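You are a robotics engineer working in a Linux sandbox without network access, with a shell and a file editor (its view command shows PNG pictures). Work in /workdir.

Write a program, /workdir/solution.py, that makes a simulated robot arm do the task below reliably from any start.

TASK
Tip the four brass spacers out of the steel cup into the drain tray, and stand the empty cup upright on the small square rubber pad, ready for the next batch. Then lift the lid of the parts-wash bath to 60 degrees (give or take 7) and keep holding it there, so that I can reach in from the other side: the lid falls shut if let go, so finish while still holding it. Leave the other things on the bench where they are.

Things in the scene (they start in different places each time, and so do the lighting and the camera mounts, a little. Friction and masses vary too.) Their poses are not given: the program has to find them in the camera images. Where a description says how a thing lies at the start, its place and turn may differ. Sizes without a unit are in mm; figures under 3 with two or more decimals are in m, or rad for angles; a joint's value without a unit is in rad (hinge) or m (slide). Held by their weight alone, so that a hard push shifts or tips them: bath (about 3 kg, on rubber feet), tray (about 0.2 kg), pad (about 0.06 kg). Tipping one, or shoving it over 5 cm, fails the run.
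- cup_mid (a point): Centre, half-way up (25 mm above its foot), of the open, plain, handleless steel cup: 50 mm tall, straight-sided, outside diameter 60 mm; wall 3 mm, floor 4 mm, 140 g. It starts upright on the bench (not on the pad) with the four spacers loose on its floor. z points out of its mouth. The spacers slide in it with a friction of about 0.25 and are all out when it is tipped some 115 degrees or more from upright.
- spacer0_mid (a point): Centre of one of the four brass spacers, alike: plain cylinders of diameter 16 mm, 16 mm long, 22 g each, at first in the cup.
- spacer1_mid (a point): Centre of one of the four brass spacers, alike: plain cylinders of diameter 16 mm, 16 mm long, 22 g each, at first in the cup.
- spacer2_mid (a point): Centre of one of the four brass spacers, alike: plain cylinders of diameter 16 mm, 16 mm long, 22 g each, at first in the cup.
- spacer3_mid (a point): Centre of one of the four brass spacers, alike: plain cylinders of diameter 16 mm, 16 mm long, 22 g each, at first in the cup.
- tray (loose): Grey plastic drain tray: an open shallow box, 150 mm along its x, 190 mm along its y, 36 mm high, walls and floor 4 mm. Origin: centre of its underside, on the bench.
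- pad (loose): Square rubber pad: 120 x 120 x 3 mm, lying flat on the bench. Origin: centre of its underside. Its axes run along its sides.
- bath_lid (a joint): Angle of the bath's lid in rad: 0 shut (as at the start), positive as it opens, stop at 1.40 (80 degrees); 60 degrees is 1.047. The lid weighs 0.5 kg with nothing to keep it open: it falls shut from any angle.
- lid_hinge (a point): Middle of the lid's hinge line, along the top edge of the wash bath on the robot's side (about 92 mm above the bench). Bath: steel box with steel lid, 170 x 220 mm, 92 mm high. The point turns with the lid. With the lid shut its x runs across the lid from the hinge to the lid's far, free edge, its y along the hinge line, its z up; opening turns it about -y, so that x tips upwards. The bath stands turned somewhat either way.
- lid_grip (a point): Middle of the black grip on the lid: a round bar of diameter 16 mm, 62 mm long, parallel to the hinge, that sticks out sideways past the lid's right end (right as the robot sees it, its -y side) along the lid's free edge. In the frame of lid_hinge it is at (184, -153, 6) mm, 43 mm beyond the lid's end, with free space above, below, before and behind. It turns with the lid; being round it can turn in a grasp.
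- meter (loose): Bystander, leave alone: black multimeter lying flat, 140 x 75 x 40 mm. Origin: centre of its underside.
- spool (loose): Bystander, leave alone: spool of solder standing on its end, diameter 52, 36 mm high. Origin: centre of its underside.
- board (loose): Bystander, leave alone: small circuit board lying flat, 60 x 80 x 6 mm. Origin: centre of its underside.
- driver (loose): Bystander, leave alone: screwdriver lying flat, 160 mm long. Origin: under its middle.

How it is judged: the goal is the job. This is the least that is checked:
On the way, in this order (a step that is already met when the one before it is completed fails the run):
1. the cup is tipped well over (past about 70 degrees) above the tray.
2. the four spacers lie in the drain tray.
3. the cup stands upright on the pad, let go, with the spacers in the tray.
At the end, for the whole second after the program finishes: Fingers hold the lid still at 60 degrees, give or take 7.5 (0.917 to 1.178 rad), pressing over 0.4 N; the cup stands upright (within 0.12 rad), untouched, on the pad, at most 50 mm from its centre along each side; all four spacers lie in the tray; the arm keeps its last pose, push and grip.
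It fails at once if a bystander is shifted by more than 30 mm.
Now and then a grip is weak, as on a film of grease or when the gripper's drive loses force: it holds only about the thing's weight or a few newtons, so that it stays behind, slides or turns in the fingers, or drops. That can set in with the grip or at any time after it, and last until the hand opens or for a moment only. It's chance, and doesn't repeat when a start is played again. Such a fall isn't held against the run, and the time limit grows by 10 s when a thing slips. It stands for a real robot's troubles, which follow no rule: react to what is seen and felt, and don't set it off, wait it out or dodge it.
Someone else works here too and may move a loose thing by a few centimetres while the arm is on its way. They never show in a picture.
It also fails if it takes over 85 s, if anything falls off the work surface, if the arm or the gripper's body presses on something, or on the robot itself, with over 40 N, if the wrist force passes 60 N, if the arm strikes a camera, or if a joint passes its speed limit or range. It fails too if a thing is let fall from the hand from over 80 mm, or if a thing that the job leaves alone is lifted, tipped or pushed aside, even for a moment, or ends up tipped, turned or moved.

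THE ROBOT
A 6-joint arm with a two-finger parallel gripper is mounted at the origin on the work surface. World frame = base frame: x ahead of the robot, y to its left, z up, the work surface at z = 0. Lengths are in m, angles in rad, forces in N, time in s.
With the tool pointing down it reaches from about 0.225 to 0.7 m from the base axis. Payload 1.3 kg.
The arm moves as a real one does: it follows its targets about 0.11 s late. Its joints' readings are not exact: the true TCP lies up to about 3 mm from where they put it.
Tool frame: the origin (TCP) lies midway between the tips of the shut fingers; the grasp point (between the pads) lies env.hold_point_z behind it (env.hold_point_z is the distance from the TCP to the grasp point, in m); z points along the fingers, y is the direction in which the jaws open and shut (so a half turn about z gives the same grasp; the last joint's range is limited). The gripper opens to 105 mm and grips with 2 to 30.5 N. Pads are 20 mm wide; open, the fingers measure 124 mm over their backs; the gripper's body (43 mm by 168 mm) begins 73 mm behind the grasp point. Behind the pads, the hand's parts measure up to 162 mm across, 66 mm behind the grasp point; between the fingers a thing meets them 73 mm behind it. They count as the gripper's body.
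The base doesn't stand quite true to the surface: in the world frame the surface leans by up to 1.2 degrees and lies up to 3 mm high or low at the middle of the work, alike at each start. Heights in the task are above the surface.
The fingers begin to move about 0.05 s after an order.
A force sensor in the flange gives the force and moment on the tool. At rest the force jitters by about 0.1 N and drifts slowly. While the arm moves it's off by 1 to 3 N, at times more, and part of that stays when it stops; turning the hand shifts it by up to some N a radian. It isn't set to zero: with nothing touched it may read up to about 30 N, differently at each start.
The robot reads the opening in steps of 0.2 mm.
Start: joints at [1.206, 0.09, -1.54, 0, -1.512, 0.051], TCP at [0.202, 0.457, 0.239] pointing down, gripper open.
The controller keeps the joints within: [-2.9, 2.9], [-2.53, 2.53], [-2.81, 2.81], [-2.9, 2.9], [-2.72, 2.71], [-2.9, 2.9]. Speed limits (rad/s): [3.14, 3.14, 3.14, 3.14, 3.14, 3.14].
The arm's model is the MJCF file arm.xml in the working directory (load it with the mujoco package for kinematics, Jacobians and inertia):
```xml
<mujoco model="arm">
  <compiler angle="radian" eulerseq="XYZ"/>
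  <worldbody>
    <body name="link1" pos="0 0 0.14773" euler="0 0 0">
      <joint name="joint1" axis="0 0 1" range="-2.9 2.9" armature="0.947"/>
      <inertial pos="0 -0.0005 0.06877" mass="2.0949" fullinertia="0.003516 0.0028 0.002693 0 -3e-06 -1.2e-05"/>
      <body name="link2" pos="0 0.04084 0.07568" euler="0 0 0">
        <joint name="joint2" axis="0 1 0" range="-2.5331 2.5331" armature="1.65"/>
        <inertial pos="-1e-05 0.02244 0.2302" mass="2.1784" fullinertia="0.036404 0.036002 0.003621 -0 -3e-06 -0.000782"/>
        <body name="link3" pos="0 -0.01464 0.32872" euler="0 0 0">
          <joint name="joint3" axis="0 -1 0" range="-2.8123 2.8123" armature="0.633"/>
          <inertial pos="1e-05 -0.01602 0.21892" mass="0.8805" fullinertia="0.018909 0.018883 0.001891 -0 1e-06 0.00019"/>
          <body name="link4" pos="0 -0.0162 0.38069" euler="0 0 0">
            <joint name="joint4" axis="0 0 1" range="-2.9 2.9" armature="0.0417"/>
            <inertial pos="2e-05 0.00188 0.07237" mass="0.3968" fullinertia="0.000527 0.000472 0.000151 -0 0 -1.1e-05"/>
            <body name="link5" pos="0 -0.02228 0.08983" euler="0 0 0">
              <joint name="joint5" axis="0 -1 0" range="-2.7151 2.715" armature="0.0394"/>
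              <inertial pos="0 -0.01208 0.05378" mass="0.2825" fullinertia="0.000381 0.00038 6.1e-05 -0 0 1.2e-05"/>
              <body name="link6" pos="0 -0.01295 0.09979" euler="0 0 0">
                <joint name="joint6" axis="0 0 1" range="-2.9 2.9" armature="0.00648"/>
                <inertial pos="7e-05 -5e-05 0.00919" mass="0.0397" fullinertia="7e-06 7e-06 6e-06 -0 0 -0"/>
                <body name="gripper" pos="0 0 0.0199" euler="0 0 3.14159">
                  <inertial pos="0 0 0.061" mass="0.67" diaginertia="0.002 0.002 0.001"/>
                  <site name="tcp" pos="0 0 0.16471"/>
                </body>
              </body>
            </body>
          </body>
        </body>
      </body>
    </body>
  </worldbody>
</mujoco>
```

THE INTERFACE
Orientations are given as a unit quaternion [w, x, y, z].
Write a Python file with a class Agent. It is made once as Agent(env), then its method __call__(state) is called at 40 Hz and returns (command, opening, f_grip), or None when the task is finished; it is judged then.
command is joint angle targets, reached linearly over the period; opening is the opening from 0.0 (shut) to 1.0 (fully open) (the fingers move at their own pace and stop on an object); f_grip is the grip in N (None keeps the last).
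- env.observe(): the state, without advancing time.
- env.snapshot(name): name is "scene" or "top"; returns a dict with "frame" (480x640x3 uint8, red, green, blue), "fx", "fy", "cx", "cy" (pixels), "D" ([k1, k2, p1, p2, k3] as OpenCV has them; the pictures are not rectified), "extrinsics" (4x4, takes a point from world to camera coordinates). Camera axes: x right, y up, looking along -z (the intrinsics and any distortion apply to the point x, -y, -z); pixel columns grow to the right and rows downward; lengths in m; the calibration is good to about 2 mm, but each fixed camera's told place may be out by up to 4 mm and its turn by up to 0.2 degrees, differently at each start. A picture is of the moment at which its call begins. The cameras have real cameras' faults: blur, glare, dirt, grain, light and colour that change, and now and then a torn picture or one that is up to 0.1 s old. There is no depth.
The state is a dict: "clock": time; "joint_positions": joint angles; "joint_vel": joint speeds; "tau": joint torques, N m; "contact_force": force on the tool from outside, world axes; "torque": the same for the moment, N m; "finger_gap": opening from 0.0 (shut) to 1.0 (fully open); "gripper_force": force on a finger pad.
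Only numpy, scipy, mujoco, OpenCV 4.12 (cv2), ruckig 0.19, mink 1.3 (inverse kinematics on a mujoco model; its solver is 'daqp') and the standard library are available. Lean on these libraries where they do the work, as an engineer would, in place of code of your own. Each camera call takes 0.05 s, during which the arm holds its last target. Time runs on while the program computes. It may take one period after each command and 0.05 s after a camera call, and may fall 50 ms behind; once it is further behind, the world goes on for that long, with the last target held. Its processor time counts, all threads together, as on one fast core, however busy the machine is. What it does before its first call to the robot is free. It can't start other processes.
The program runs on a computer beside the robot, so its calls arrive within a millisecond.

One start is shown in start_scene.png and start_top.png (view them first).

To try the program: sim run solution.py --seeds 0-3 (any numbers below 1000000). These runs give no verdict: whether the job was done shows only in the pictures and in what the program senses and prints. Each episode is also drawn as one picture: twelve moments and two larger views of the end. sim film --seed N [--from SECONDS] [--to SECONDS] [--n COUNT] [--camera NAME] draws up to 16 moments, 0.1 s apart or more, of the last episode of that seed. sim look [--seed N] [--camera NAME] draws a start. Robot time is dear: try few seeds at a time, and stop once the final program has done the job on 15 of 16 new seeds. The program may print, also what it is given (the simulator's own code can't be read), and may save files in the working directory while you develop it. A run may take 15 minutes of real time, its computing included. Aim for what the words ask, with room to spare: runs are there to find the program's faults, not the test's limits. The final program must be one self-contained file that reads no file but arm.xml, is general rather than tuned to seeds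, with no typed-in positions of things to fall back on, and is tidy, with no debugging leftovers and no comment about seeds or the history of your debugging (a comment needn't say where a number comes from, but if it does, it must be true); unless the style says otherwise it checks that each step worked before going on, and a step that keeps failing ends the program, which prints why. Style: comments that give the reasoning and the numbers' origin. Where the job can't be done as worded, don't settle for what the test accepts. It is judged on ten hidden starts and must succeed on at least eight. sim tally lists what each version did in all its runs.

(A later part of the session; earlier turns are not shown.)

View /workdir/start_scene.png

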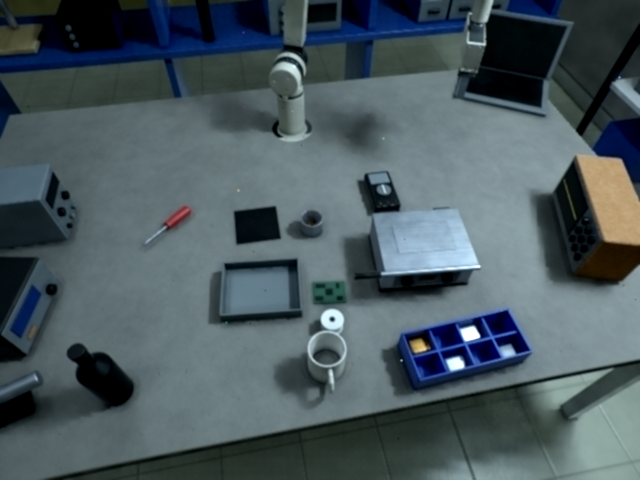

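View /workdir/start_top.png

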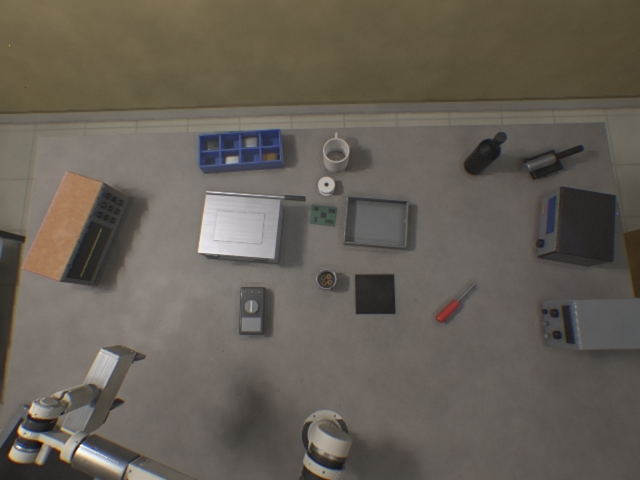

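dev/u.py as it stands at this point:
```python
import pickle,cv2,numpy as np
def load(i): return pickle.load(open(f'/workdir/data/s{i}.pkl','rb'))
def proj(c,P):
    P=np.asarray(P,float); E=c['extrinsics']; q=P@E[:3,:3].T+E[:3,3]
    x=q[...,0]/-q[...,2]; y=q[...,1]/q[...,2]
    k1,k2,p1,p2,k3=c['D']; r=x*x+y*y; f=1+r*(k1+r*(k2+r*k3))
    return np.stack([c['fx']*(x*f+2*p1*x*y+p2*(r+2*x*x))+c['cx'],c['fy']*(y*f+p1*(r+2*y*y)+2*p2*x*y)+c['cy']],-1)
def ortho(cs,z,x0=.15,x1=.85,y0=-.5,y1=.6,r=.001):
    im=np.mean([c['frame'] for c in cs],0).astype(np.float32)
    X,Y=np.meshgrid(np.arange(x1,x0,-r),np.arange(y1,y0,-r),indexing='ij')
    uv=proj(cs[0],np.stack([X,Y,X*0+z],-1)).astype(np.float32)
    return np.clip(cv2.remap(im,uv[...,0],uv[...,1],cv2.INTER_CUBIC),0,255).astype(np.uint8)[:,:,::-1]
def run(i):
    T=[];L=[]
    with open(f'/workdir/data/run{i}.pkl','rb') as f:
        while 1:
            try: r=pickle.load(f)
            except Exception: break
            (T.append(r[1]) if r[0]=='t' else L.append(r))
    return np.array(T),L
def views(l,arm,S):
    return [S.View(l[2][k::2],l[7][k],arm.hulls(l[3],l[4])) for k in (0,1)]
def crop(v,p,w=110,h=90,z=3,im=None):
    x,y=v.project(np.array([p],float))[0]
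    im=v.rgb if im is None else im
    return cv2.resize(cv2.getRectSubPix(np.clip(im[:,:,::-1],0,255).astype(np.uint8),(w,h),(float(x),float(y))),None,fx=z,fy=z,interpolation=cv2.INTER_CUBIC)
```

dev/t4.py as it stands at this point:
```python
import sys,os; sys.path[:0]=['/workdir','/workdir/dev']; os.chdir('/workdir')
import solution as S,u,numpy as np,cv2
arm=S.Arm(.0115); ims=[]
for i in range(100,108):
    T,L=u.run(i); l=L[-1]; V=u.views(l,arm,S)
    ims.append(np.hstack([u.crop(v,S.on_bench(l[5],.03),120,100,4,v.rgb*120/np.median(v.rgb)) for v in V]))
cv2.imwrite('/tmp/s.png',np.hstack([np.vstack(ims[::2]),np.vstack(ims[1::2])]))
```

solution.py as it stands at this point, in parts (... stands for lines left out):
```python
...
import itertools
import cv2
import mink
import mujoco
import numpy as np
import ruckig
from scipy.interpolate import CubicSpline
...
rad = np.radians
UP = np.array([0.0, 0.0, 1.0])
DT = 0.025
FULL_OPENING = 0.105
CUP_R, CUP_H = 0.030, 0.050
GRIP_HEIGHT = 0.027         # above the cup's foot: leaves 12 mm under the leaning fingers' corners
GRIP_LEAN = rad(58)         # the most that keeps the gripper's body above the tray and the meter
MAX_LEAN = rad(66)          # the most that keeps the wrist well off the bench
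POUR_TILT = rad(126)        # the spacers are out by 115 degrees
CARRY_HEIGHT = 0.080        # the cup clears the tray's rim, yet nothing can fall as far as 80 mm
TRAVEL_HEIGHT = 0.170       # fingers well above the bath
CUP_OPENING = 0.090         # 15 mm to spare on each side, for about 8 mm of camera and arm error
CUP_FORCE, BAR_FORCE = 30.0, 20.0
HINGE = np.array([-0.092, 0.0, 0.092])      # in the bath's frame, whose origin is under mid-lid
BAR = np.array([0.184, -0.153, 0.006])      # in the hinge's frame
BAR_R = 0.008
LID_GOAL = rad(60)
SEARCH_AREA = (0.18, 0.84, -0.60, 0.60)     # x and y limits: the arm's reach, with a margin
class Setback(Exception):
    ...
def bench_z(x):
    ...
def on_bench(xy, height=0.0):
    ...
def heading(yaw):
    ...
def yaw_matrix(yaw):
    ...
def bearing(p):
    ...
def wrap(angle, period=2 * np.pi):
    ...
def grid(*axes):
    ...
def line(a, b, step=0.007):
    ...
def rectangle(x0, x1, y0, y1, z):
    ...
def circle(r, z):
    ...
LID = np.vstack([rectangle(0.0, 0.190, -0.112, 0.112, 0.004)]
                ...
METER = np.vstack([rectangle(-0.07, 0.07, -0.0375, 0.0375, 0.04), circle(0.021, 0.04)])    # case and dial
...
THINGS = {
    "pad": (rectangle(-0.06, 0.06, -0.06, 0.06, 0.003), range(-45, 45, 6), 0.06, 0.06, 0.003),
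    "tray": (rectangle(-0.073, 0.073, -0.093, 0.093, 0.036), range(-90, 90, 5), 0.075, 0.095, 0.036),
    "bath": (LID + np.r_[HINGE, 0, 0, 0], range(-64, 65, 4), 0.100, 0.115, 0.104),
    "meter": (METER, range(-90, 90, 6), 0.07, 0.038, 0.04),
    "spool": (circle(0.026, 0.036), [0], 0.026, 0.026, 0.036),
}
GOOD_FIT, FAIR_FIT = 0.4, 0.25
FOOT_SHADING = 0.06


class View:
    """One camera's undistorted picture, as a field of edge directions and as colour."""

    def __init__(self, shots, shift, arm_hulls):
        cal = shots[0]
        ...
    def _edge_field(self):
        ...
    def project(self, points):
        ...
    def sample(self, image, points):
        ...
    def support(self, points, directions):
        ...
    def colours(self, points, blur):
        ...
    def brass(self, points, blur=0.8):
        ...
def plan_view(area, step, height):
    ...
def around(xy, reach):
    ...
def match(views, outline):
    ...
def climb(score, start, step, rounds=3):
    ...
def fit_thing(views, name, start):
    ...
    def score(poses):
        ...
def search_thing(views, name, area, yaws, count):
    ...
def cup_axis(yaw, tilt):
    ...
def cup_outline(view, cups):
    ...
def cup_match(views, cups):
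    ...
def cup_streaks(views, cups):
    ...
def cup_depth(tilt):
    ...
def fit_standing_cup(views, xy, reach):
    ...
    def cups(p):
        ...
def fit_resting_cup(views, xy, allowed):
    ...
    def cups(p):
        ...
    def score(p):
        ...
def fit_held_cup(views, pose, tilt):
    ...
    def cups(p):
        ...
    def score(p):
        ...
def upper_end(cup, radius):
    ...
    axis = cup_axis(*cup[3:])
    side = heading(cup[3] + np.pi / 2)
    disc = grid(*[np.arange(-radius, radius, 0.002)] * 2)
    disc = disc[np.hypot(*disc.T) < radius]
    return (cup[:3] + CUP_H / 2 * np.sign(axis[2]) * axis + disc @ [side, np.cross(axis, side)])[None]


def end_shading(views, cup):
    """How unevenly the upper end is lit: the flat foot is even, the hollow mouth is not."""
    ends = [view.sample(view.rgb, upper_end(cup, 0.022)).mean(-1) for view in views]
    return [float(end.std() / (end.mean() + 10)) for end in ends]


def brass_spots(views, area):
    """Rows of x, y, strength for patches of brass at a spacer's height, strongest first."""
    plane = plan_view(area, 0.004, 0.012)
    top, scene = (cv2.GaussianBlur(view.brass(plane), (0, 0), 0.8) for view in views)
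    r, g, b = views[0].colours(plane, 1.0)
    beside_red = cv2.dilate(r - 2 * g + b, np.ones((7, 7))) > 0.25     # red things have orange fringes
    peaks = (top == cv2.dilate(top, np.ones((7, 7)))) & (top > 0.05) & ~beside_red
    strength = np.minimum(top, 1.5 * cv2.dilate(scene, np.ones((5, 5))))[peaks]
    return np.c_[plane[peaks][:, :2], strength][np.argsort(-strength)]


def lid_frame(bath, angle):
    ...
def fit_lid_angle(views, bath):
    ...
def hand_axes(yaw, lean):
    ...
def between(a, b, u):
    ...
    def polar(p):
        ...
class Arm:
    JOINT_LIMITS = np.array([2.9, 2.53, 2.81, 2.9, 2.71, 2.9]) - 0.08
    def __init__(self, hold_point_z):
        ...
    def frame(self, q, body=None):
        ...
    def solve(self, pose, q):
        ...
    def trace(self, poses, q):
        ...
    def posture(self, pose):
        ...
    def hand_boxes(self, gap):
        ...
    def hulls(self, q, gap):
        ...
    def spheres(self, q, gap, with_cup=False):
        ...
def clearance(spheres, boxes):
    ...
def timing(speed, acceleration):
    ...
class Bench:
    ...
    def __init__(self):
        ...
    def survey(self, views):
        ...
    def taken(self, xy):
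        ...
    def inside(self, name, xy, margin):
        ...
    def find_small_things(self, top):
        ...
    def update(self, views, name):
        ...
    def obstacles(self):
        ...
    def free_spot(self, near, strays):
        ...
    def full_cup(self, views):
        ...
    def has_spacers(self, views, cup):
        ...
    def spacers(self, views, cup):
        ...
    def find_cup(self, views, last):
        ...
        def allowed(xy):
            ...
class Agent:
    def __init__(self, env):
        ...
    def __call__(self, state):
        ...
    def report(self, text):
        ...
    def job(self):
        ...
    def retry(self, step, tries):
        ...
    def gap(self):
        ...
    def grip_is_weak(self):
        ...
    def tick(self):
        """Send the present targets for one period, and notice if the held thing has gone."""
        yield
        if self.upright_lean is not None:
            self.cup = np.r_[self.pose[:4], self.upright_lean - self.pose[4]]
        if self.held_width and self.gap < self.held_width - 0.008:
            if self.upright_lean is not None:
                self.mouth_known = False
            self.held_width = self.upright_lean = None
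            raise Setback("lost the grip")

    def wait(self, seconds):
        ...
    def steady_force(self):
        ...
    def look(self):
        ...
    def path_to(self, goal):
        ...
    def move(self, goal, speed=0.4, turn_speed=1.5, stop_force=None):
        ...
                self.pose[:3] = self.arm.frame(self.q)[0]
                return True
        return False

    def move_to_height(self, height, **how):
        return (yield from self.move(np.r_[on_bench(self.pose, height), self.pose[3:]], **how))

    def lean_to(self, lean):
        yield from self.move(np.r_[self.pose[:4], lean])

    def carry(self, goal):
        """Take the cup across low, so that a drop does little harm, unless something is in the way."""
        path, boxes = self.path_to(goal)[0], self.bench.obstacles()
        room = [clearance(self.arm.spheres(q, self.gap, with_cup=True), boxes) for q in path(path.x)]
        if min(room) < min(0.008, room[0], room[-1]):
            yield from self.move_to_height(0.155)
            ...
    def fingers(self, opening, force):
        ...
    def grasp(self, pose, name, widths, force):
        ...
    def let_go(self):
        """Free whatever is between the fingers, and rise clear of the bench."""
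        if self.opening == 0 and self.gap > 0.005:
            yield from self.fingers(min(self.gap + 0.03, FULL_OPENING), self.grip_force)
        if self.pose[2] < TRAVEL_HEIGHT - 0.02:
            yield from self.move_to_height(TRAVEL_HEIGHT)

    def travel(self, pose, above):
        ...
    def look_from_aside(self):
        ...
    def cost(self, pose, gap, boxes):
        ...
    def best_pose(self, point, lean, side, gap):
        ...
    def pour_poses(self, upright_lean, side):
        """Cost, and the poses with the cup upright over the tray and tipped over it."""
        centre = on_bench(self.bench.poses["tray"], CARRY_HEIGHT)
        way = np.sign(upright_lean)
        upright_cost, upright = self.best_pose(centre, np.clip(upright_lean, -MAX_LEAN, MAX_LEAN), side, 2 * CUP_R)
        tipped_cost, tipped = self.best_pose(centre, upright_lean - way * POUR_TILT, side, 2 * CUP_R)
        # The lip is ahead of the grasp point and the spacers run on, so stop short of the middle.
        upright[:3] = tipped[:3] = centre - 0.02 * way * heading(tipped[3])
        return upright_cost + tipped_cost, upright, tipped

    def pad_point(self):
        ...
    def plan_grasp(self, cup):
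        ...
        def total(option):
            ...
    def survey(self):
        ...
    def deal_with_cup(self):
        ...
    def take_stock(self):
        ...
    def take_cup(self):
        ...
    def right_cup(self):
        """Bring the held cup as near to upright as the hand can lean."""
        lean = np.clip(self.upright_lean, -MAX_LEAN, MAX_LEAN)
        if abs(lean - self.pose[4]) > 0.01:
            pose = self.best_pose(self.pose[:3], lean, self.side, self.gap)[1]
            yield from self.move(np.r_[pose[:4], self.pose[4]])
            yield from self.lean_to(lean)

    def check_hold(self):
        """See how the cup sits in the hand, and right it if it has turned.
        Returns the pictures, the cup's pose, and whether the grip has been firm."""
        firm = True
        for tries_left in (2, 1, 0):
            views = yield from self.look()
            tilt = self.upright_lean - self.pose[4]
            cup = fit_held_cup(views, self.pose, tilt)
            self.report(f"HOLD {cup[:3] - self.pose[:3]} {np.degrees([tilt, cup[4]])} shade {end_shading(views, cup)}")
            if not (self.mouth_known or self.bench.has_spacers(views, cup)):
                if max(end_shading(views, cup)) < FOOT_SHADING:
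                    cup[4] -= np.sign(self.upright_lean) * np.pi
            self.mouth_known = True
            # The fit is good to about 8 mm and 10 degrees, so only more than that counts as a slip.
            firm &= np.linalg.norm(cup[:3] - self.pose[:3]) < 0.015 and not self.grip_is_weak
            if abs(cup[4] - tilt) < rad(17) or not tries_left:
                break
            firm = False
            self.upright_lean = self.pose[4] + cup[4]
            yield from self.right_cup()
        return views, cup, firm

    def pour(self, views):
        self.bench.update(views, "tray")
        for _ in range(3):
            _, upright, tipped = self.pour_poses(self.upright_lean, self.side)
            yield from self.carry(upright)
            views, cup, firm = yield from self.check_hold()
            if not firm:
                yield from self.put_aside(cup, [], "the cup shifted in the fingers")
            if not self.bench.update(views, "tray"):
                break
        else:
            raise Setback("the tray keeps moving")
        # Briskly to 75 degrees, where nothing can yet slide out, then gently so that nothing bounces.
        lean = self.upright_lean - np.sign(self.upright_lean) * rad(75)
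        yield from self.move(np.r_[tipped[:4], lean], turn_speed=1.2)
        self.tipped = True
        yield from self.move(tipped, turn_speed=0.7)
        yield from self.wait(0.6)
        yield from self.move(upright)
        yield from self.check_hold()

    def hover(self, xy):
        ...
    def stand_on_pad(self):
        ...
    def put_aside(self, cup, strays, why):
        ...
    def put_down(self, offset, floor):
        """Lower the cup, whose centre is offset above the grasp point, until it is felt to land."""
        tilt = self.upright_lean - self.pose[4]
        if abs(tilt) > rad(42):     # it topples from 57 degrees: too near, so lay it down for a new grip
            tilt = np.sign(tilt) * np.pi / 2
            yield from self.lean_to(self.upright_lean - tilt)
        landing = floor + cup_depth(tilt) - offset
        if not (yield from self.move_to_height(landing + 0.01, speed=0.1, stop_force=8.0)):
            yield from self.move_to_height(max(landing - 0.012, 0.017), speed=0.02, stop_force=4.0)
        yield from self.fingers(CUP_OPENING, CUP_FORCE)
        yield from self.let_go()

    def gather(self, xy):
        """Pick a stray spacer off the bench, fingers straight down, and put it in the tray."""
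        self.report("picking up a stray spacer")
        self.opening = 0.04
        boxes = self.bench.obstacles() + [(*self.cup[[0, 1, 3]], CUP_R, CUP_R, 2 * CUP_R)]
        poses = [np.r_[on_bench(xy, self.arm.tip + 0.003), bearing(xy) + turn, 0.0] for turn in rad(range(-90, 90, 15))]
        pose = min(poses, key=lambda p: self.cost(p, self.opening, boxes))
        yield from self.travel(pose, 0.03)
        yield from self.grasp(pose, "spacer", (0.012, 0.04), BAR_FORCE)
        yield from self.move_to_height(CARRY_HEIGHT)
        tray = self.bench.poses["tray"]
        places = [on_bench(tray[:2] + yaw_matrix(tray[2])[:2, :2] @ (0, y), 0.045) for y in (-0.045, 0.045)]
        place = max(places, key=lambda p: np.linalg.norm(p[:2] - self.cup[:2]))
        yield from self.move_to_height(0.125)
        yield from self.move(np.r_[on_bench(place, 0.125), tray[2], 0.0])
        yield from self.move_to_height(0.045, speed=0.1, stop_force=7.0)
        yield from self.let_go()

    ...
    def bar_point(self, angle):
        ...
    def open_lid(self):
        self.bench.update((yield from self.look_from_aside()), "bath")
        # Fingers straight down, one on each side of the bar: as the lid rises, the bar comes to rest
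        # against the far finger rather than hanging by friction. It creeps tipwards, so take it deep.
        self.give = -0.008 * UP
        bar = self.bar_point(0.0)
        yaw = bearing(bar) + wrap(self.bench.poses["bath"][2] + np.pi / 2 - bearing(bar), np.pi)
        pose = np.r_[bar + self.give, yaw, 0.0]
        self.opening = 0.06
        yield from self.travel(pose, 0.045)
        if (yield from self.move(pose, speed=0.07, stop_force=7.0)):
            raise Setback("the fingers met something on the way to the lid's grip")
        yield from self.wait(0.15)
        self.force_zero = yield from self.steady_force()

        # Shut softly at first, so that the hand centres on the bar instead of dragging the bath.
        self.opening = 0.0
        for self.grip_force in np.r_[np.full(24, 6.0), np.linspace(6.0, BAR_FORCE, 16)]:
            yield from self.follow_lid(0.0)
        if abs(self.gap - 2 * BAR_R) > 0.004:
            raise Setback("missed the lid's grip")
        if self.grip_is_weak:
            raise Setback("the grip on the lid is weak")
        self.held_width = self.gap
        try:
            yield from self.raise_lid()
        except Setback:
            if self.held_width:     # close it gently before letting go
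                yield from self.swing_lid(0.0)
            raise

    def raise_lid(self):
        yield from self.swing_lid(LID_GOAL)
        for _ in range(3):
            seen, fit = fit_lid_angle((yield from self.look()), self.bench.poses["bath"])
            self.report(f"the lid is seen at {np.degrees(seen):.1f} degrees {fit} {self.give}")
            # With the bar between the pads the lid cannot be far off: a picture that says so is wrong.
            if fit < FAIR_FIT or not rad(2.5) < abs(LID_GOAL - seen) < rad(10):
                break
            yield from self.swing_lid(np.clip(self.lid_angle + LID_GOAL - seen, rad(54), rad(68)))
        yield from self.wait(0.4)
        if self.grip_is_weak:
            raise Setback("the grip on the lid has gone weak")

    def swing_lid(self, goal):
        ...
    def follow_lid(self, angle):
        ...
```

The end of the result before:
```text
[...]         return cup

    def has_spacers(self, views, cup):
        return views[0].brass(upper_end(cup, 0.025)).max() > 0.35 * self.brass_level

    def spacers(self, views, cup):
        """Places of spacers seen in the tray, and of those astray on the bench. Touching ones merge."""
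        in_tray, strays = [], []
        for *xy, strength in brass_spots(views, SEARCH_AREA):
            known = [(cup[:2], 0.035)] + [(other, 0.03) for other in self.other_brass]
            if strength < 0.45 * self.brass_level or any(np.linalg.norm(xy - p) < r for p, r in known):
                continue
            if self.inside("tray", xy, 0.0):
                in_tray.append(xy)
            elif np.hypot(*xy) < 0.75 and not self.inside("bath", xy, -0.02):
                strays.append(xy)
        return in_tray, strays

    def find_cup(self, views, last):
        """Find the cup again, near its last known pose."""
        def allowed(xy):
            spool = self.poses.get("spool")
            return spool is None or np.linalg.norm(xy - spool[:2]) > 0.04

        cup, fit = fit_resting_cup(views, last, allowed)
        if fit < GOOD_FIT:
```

```bash
cd /workdir; python - <<'E'
import sys; sys.path[:0]=['.','dev']
import u,numpy as np,solution as S
np.set_printoptions(precision=3,suppress=True,linewidth=200)
T,L=u.run(105); m=(T[:,0]>19)&(T[:,0]<24); print(T[m][::12,[0,1,8,9,10,11,12]])
class E: hold_point_z=.0115
A=S.Agent(E()); A.bench.poses=L[5][6]; p=T[T[:,0]<23.2][-1,8:13]; print(p,A.arm.posture(p))
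for sw in range(-72,73,12):
    side=np.sign(p[3]-S.bearing(p)); g=np.r_[p[:3],S.bearing(p)+side*np.pi/2+np.radians(sw),np.sign(p[4])*S.MAX_LEAN]
    print(sw,A.arm.posture(g),A.cost(g,.06,A.bench.obstacles()))
E
```

```text
[[19.008  0.105  0.587  0.091  0.193 -0.323  0.133]
 [19.308  0.105  0.647 -0.067  0.182 -0.77   0.186]
 [19.608  0.105  0.663 -0.24   0.171 -1.194  0.236]
 [19.908  0.105  0.653 -0.329  0.166 -1.403  0.26 ]
 [20.208  0.105  0.652 -0.335  0.164 -1.415  0.262]
 [20.508  0.105  0.652 -0.335  0.115 -1.415  0.262]
 [20.808  0.105  0.652 -0.335  0.093 -1.415  0.262]
 [21.108  0.105  0.652 -0.335  0.086 -1.415  0.262]
 [21.408  0.105  0.652 -0.335  0.065 -1.415  0.262]
 [21.708  0.105  0.652 -0.335  0.044 -1.415  0.262]
 [22.008  0.105  0.652 -0.335  0.028 -1.415  0.262]
 [22.308  0.075  0.652 -0.335  0.028 -1.415  0.262]
 [22.608  0.063  0.652 -0.335  0.036 -1.415  0.262]
 [22.908  0.063  0.652 -0.335  0.066 -1.415  0.262]
 [23.208  0.063  0.652 -0.335  0.076 -1.415  0.262]
 [23.508  0.093  0.652 -0.335  0.076 -1.415  0.262]
 [23.808  0.093  0.652 -0.335  0.097 -1.415  0.262]]
[ 0.652 -0.335  0.076 -1.415  0.262] [-0.357  0.803 -1.026 -0.245 -1.192  1.136]
-72 None inf
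-60 None inf
-48 None inf
-36 None inf
-24 None inf
-12 None inf
0 [-0.137  1.317 -0.574 -1.062 -1.73   2.005] 11.842965335428579
12 [-0.124  1.09  -0.96  -1.136 -1.497  2.063] 5.687716570176589
24 [-0.127  0.924 -1.238 -1.251 -1.286  2.101] 3.4376717204501923
36 [-0.15   0.786 -1.464 -1.407 -1.083  2.144] 1.5578754871106293
48 [-0.199  0.669 -1.65  -1.614 -0.884  2.212] 1.2777390233852757
60 [-0.278  0.574 -1.792 -1.9   -0.69   2.33 ] 0.9557653480220168
72 [-0.31   0.506 -1.754  1.123  0.486 -0.865] 16.241576950470744
```

```bash
cd /workdir; python - <<'E'
import sys; sys.path[:0]=['.','dev']
import u,numpy as np,solution as S
np.set_printoptions(precision=3,suppress=True,linewidth=200)
T,L=u.run(105)
class E: hold_point_z=.0115
A=S.Agent(E()); A.bench.poses=L[5][6]; p=T[T[:,0]<23.2][-1,8:13]; q=A.arm.posture(p)
for sw in range(-72,13,12):
    g=np.r_[p[:3],S.bearing(p)-np.pi/2+np.radians(sw),-S.MAX_LEAN]
    tr=lambda a,b,q:A.arm.trace(S.between(a,b,np.linspace(0,1,16)),q)
    print(sw,A.arm.posture(g),round(A.cost(g,.06,A.bench.obstacles()),2),'yaw first',tr(p,np.r_[g[:4],p[4]],q) is not None,'direct',tr(p,g,q) is not None,A.arm.posture(np.r_[g[:4],p[4]]))
E
```

```text
-72 None inf yaw first False direct True None
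-60 [-0.736  0.574 -1.646  1.674 -0.707  1.049] 0.96 yaw first False direct True None
-48 [-0.781  0.669 -1.5    1.476 -0.913  1.12 ] 1.28 yaw first True direct True [-0.383  1.305 -0.214 -0.161 -1.83   2.475]
-36 [-0.808  0.786 -1.318  1.329 -1.12   1.156] 1.56 yaw first True direct True [-0.369  1.195 -0.4   -0.196 -1.721  2.292]
-24 [-0.817  0.924 -1.096  1.217 -1.329  1.18 ] 3.44 yaw first True direct True [-0.358  1.112 -0.538 -0.225 -1.626  2.109]
-12 [-0.811  1.09  -0.824  1.135 -1.543  1.206] 6.22 yaw first True direct True [-0.35   1.037 -0.661 -0.247 -1.532  1.925]
0 [-0.794  1.317 -0.442  1.089 -1.778  1.263] 15.01 yaw first True direct True [-0.346  0.969 -0.77  -0.262 -1.441  1.739]
12 None inf yaw first True direct False [-0.345  0.907 -0.868 -0.267 -1.353  1.547]
```

```bash
cd /workdir; python - <<'E'
s=open('solution.py').read()
def rep(a,b):
    global s
    assert s.count(a)==1,a
    s=s.replace(a,b)
rep('''            pose = self.best_pose(self.pose[:3], lean, self.side, self.gap)[1]
            yield from self.move(np.r_[pose[:4], self.pose[4]])
            yield from self.lean_to(lean)
''','''            yield from self.move(self.best_pose(self.pose[:3], lean, self.side, self.gap)[1])
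''')
rep('''    def lean_to(self, lean):
        yield from self.move(np.r_[self.pose[:4], lean])

''','')
rep("yield from self.lean_to(self.upright_lean - tilt)","yield from self.move(np.r_[self.pose[:4], self.upright_lean - tilt])")
rep('''        """Free whatever is between the fingers, and rise clear of the bench."""
''','''        """Lower whatever is still held until it lands, open the fingers, and rise clear of the bench."""
        if self.held_width:
            self.held_width = None
            yield from self.move_to_height(0.02, speed=0.04, stop_force=5.0)
''')
rep('''        yield from self.move_to_height(0.045, speed=0.1, stop_force=7.0)
        yield from self.let_go()''','''        yield from self.move_to_height(0.04, speed=0.1, stop_force=7.0)
        yield from self.fingers(0.04, BAR_FORCE)
        yield from self.let_go()''')
rep('''        yield from self.move_to_height(CARRY_HEIGHT)
        tray =''','''        tray =''')
rep('''                yield from self.swing_lid(0.0)
''','''                yield from self.swing_lid(0.0)
                self.held_width = None
''')
rep("CARRY_HEIGHT = 0.080        # the cup clears the tray's rim, yet nothing can fall as far as 80 mm\n",
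    "CARRY_HEIGHT = 0.080        # the cup's foot clears the tray's rim by 17 mm\nPOUR_HEIGHT = 0.070         # the turning cup stays above spacers lying in the tray, which fall little\n")
rep("self.best_pose(centre, upright_lean - way * POUR_TILT, side, 2 * CUP_R)","self.best_pose(on_bench(centre, POUR_HEIGHT), upright_lean - way * POUR_TILT, side, 2 * CUP_R)")
rep("upright[:3] = tipped[:3] = centre - 0.02 * way * heading(tipped[3])","upright[:2] = tipped[:2] = (centre - 0.02 * way * heading(tipped[3]))[:2]")
rep('''        self.tipped = True
''','')
rep('''self.upright_lean - self.pose[4]]
''','''self.upright_lean - self.pose[4]]
            self.tipped |= abs(self.cup[4]) > rad(80) and self.bench.inside("tray", self.cup, 0.0)
''')
rep('''            self.report(f"HOLD {cup[:3] - self.pose[:3]} {np.degrees([tilt, cup[4]])} shade {end_shading(views, cup)}")
            if not (self.mouth_known or self.bench.has_spacers(views, cup)):
                if max(end_shading(views, cup)) < FOOT_SHADING:
                    cup[4] -= np.sign(self.upright_lean) * np.pi
''','''            if not (self.mouth_known or self.bench.has_spacers(views, cup)) and foot_is_up(views, cup):
                cup[4] -= np.sign(self.upright_lean) * np.pi
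''')
a=s.index('def end_shading'); b=s.index('def brass_spots')
s=s[:a]+'''def foot_is_up(views, cup):
    """The flat foot is lit evenly, to a few per cent; the hollow mouth is not, in at least one view."""
    disc, shading = upper_end(cup, 0.022), []
    for view in views:
        end = view.sample(view.rgb, disc).mean(-1)[view.sample(view.clear, disc) > 0.9]
        if end.size > disc.shape[1] / 2:
            shading.append(end.std() / (end.mean() + 10))
    return bool(shading) and max(shading) < 0.05


'''+s[b:]
rep("GOOD_FIT, FAIR_FIT = 0.4, 0.25\nFOOT_SHADING = 0.06\n","GOOD_FIT, FAIR_FIT = 0.4, 0.25      # a box in plain view scores 0.6 to 0.85, the cup 0.4 to 0.6\n")
rep(' degrees {fit} {self.give}")',' degrees")')
open('solution.py','w').write(s)
E
cat > dev/fuzz.py <<'E'
import sys,os,io,contextlib; sys.path[:0]=['/workdir','/workdir/dev']; os.chdir('/workdir')
import solution as S, numpy as np
np.set_printoptions(precision=3,suppress=True,linewidth=200)
class E: hold_point_z=.0115
def layout(r):
    while 1:
        B=S.Bench(); U=r.uniform
        B.poses=dict(tray=np.array([U(.53,.70),U(-.41,-.14),U(-.2,.2)]),pad=np.array([U(.31,.59),U(-.36,.09),U(-.2,.2)]),bath=np.array([U(.43,.64),U(.22,.42),U(-.55,.7)]),meter=np.array([U(.22,.38),U(.1,.3),U(-.5,.5)]),spool=np.array([U(.7,.79),U(-.1,.03),0]))
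        B.small_things=[(U(.27,.43),U(-.45,-.37),U(-1.1,-.5),.125,.014,.026)]
        cup=S.on_bench([U(.38,.62),U(-.38,.1)],.025); P=B.poses
        bar=S.lid_frame(P['bath'],0); bar=bar[0]+bar[1]@S.BAR
        ob=B.obstacles()
        if np.hypot(*P['tray'][:2])>.745 or np.hypot(*bar[:2])>.73 or B.inside('tray',cup,-.05) or B.inside('pad',cup,-.05) or B.inside('tray',P['pad'],-.075): continue
        if S.clearance(np.r_[cup,.052][None],ob)<0 or S.clearance(np.r_[S.on_bench(P['pad'],.0),.07][None],ob)<0: continue
        return B,np.r_[cup,0,0]
S.Bench.update=lambda *a:False
S.Bench.has_spacers=lambda b,v,c:not A.tipped
S.Bench.spacers=lambda *a:([1],[])
S.Bench.find_cup=lambda b,v,c:np.r_[c[:3],0,0]
S.fit_standing_cup=lambda v,c,r:(c,.5)
S.fit_held_cup=lambda v,p,t:np.r_[p[:4],t]
S.fit_lid_angle=lambda *a:(S.LID_GOAL,.5)
class Ag(S.Agent):
    def look(s): yield from s.wait(.55)
    def survey(s): yield
bad=0; TT=[]
for i in range(int(sys.argv[1]),int(sys.argv[2])):
    A=Ag(E()); A.bench,A.cup=layout(np.random.default_rng(i)); c0=A.cup.copy(); ob=A.bench.obstacles()
    st=dict(clock=0,joint_positions=np.array([1.206,.09,-1.54,0,-1.512,.051]),finger_gap=1.,contact_force=np.zeros(3),gripper_force=30.)
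    vmax=0; cl=(1,0); out=io.StringIO(); k=0
    with contextlib.redirect_stdout(out):
      while (r:=A(st)) is not None:
        vmax=max(vmax,np.abs(r[0]-st['joint_positions']).max()/.025)
        stop=(.016 if A.give is not None else .06)/.105
        g=st['finger_gap']; g+=np.clip((stop if r[1]==0 else r[1])-g,-.05,.05)
        st=dict(st,joint_positions=r[0].copy(),clock=st['clock']+.025,finger_gap=g); k+=1
        if k%5==0 and A.give is None: cl=min(cl,(round(float(S.clearance(A.arm.spheres(A.q,A.gap,bool(A.held_width) and A.pose[2]>.075 and abs(A.cup[4])<.1),ob)),3),round(st['clock'],1),A.pose.round(3).tolist()))
    o=out.getvalue(); TT.append(st['clock'])
    if 'again' in o or 'giving' in o or cl[0]<.006 or vmax>2.3: bad+=1; print(i,round(vmax,2),cl,c0[:2],A.bench.poses['tray'],A.bench.poses['pad'],[l for l in o.splitlines() if 'again' in l][:2])
print('bad',bad,'time',min(TT),max(TT))
E
for k in 0 1 2 3; do OMP_NUM_THREADS=1 python dev/fuzz.py $((k*60)) $((k*60+60)) > /tmp/fz$k 2>&1 & done; wait; cat /tmp/fz?
```

```text
bad 0 time 32.9999999999992 39.32499999999884
bad 0 time 33.44999999999917 39.64999999999882
bad 0 time 33.024999999999196 39.59999999999882
bad 0 time 33.399999999999174 40.049999999998796
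```

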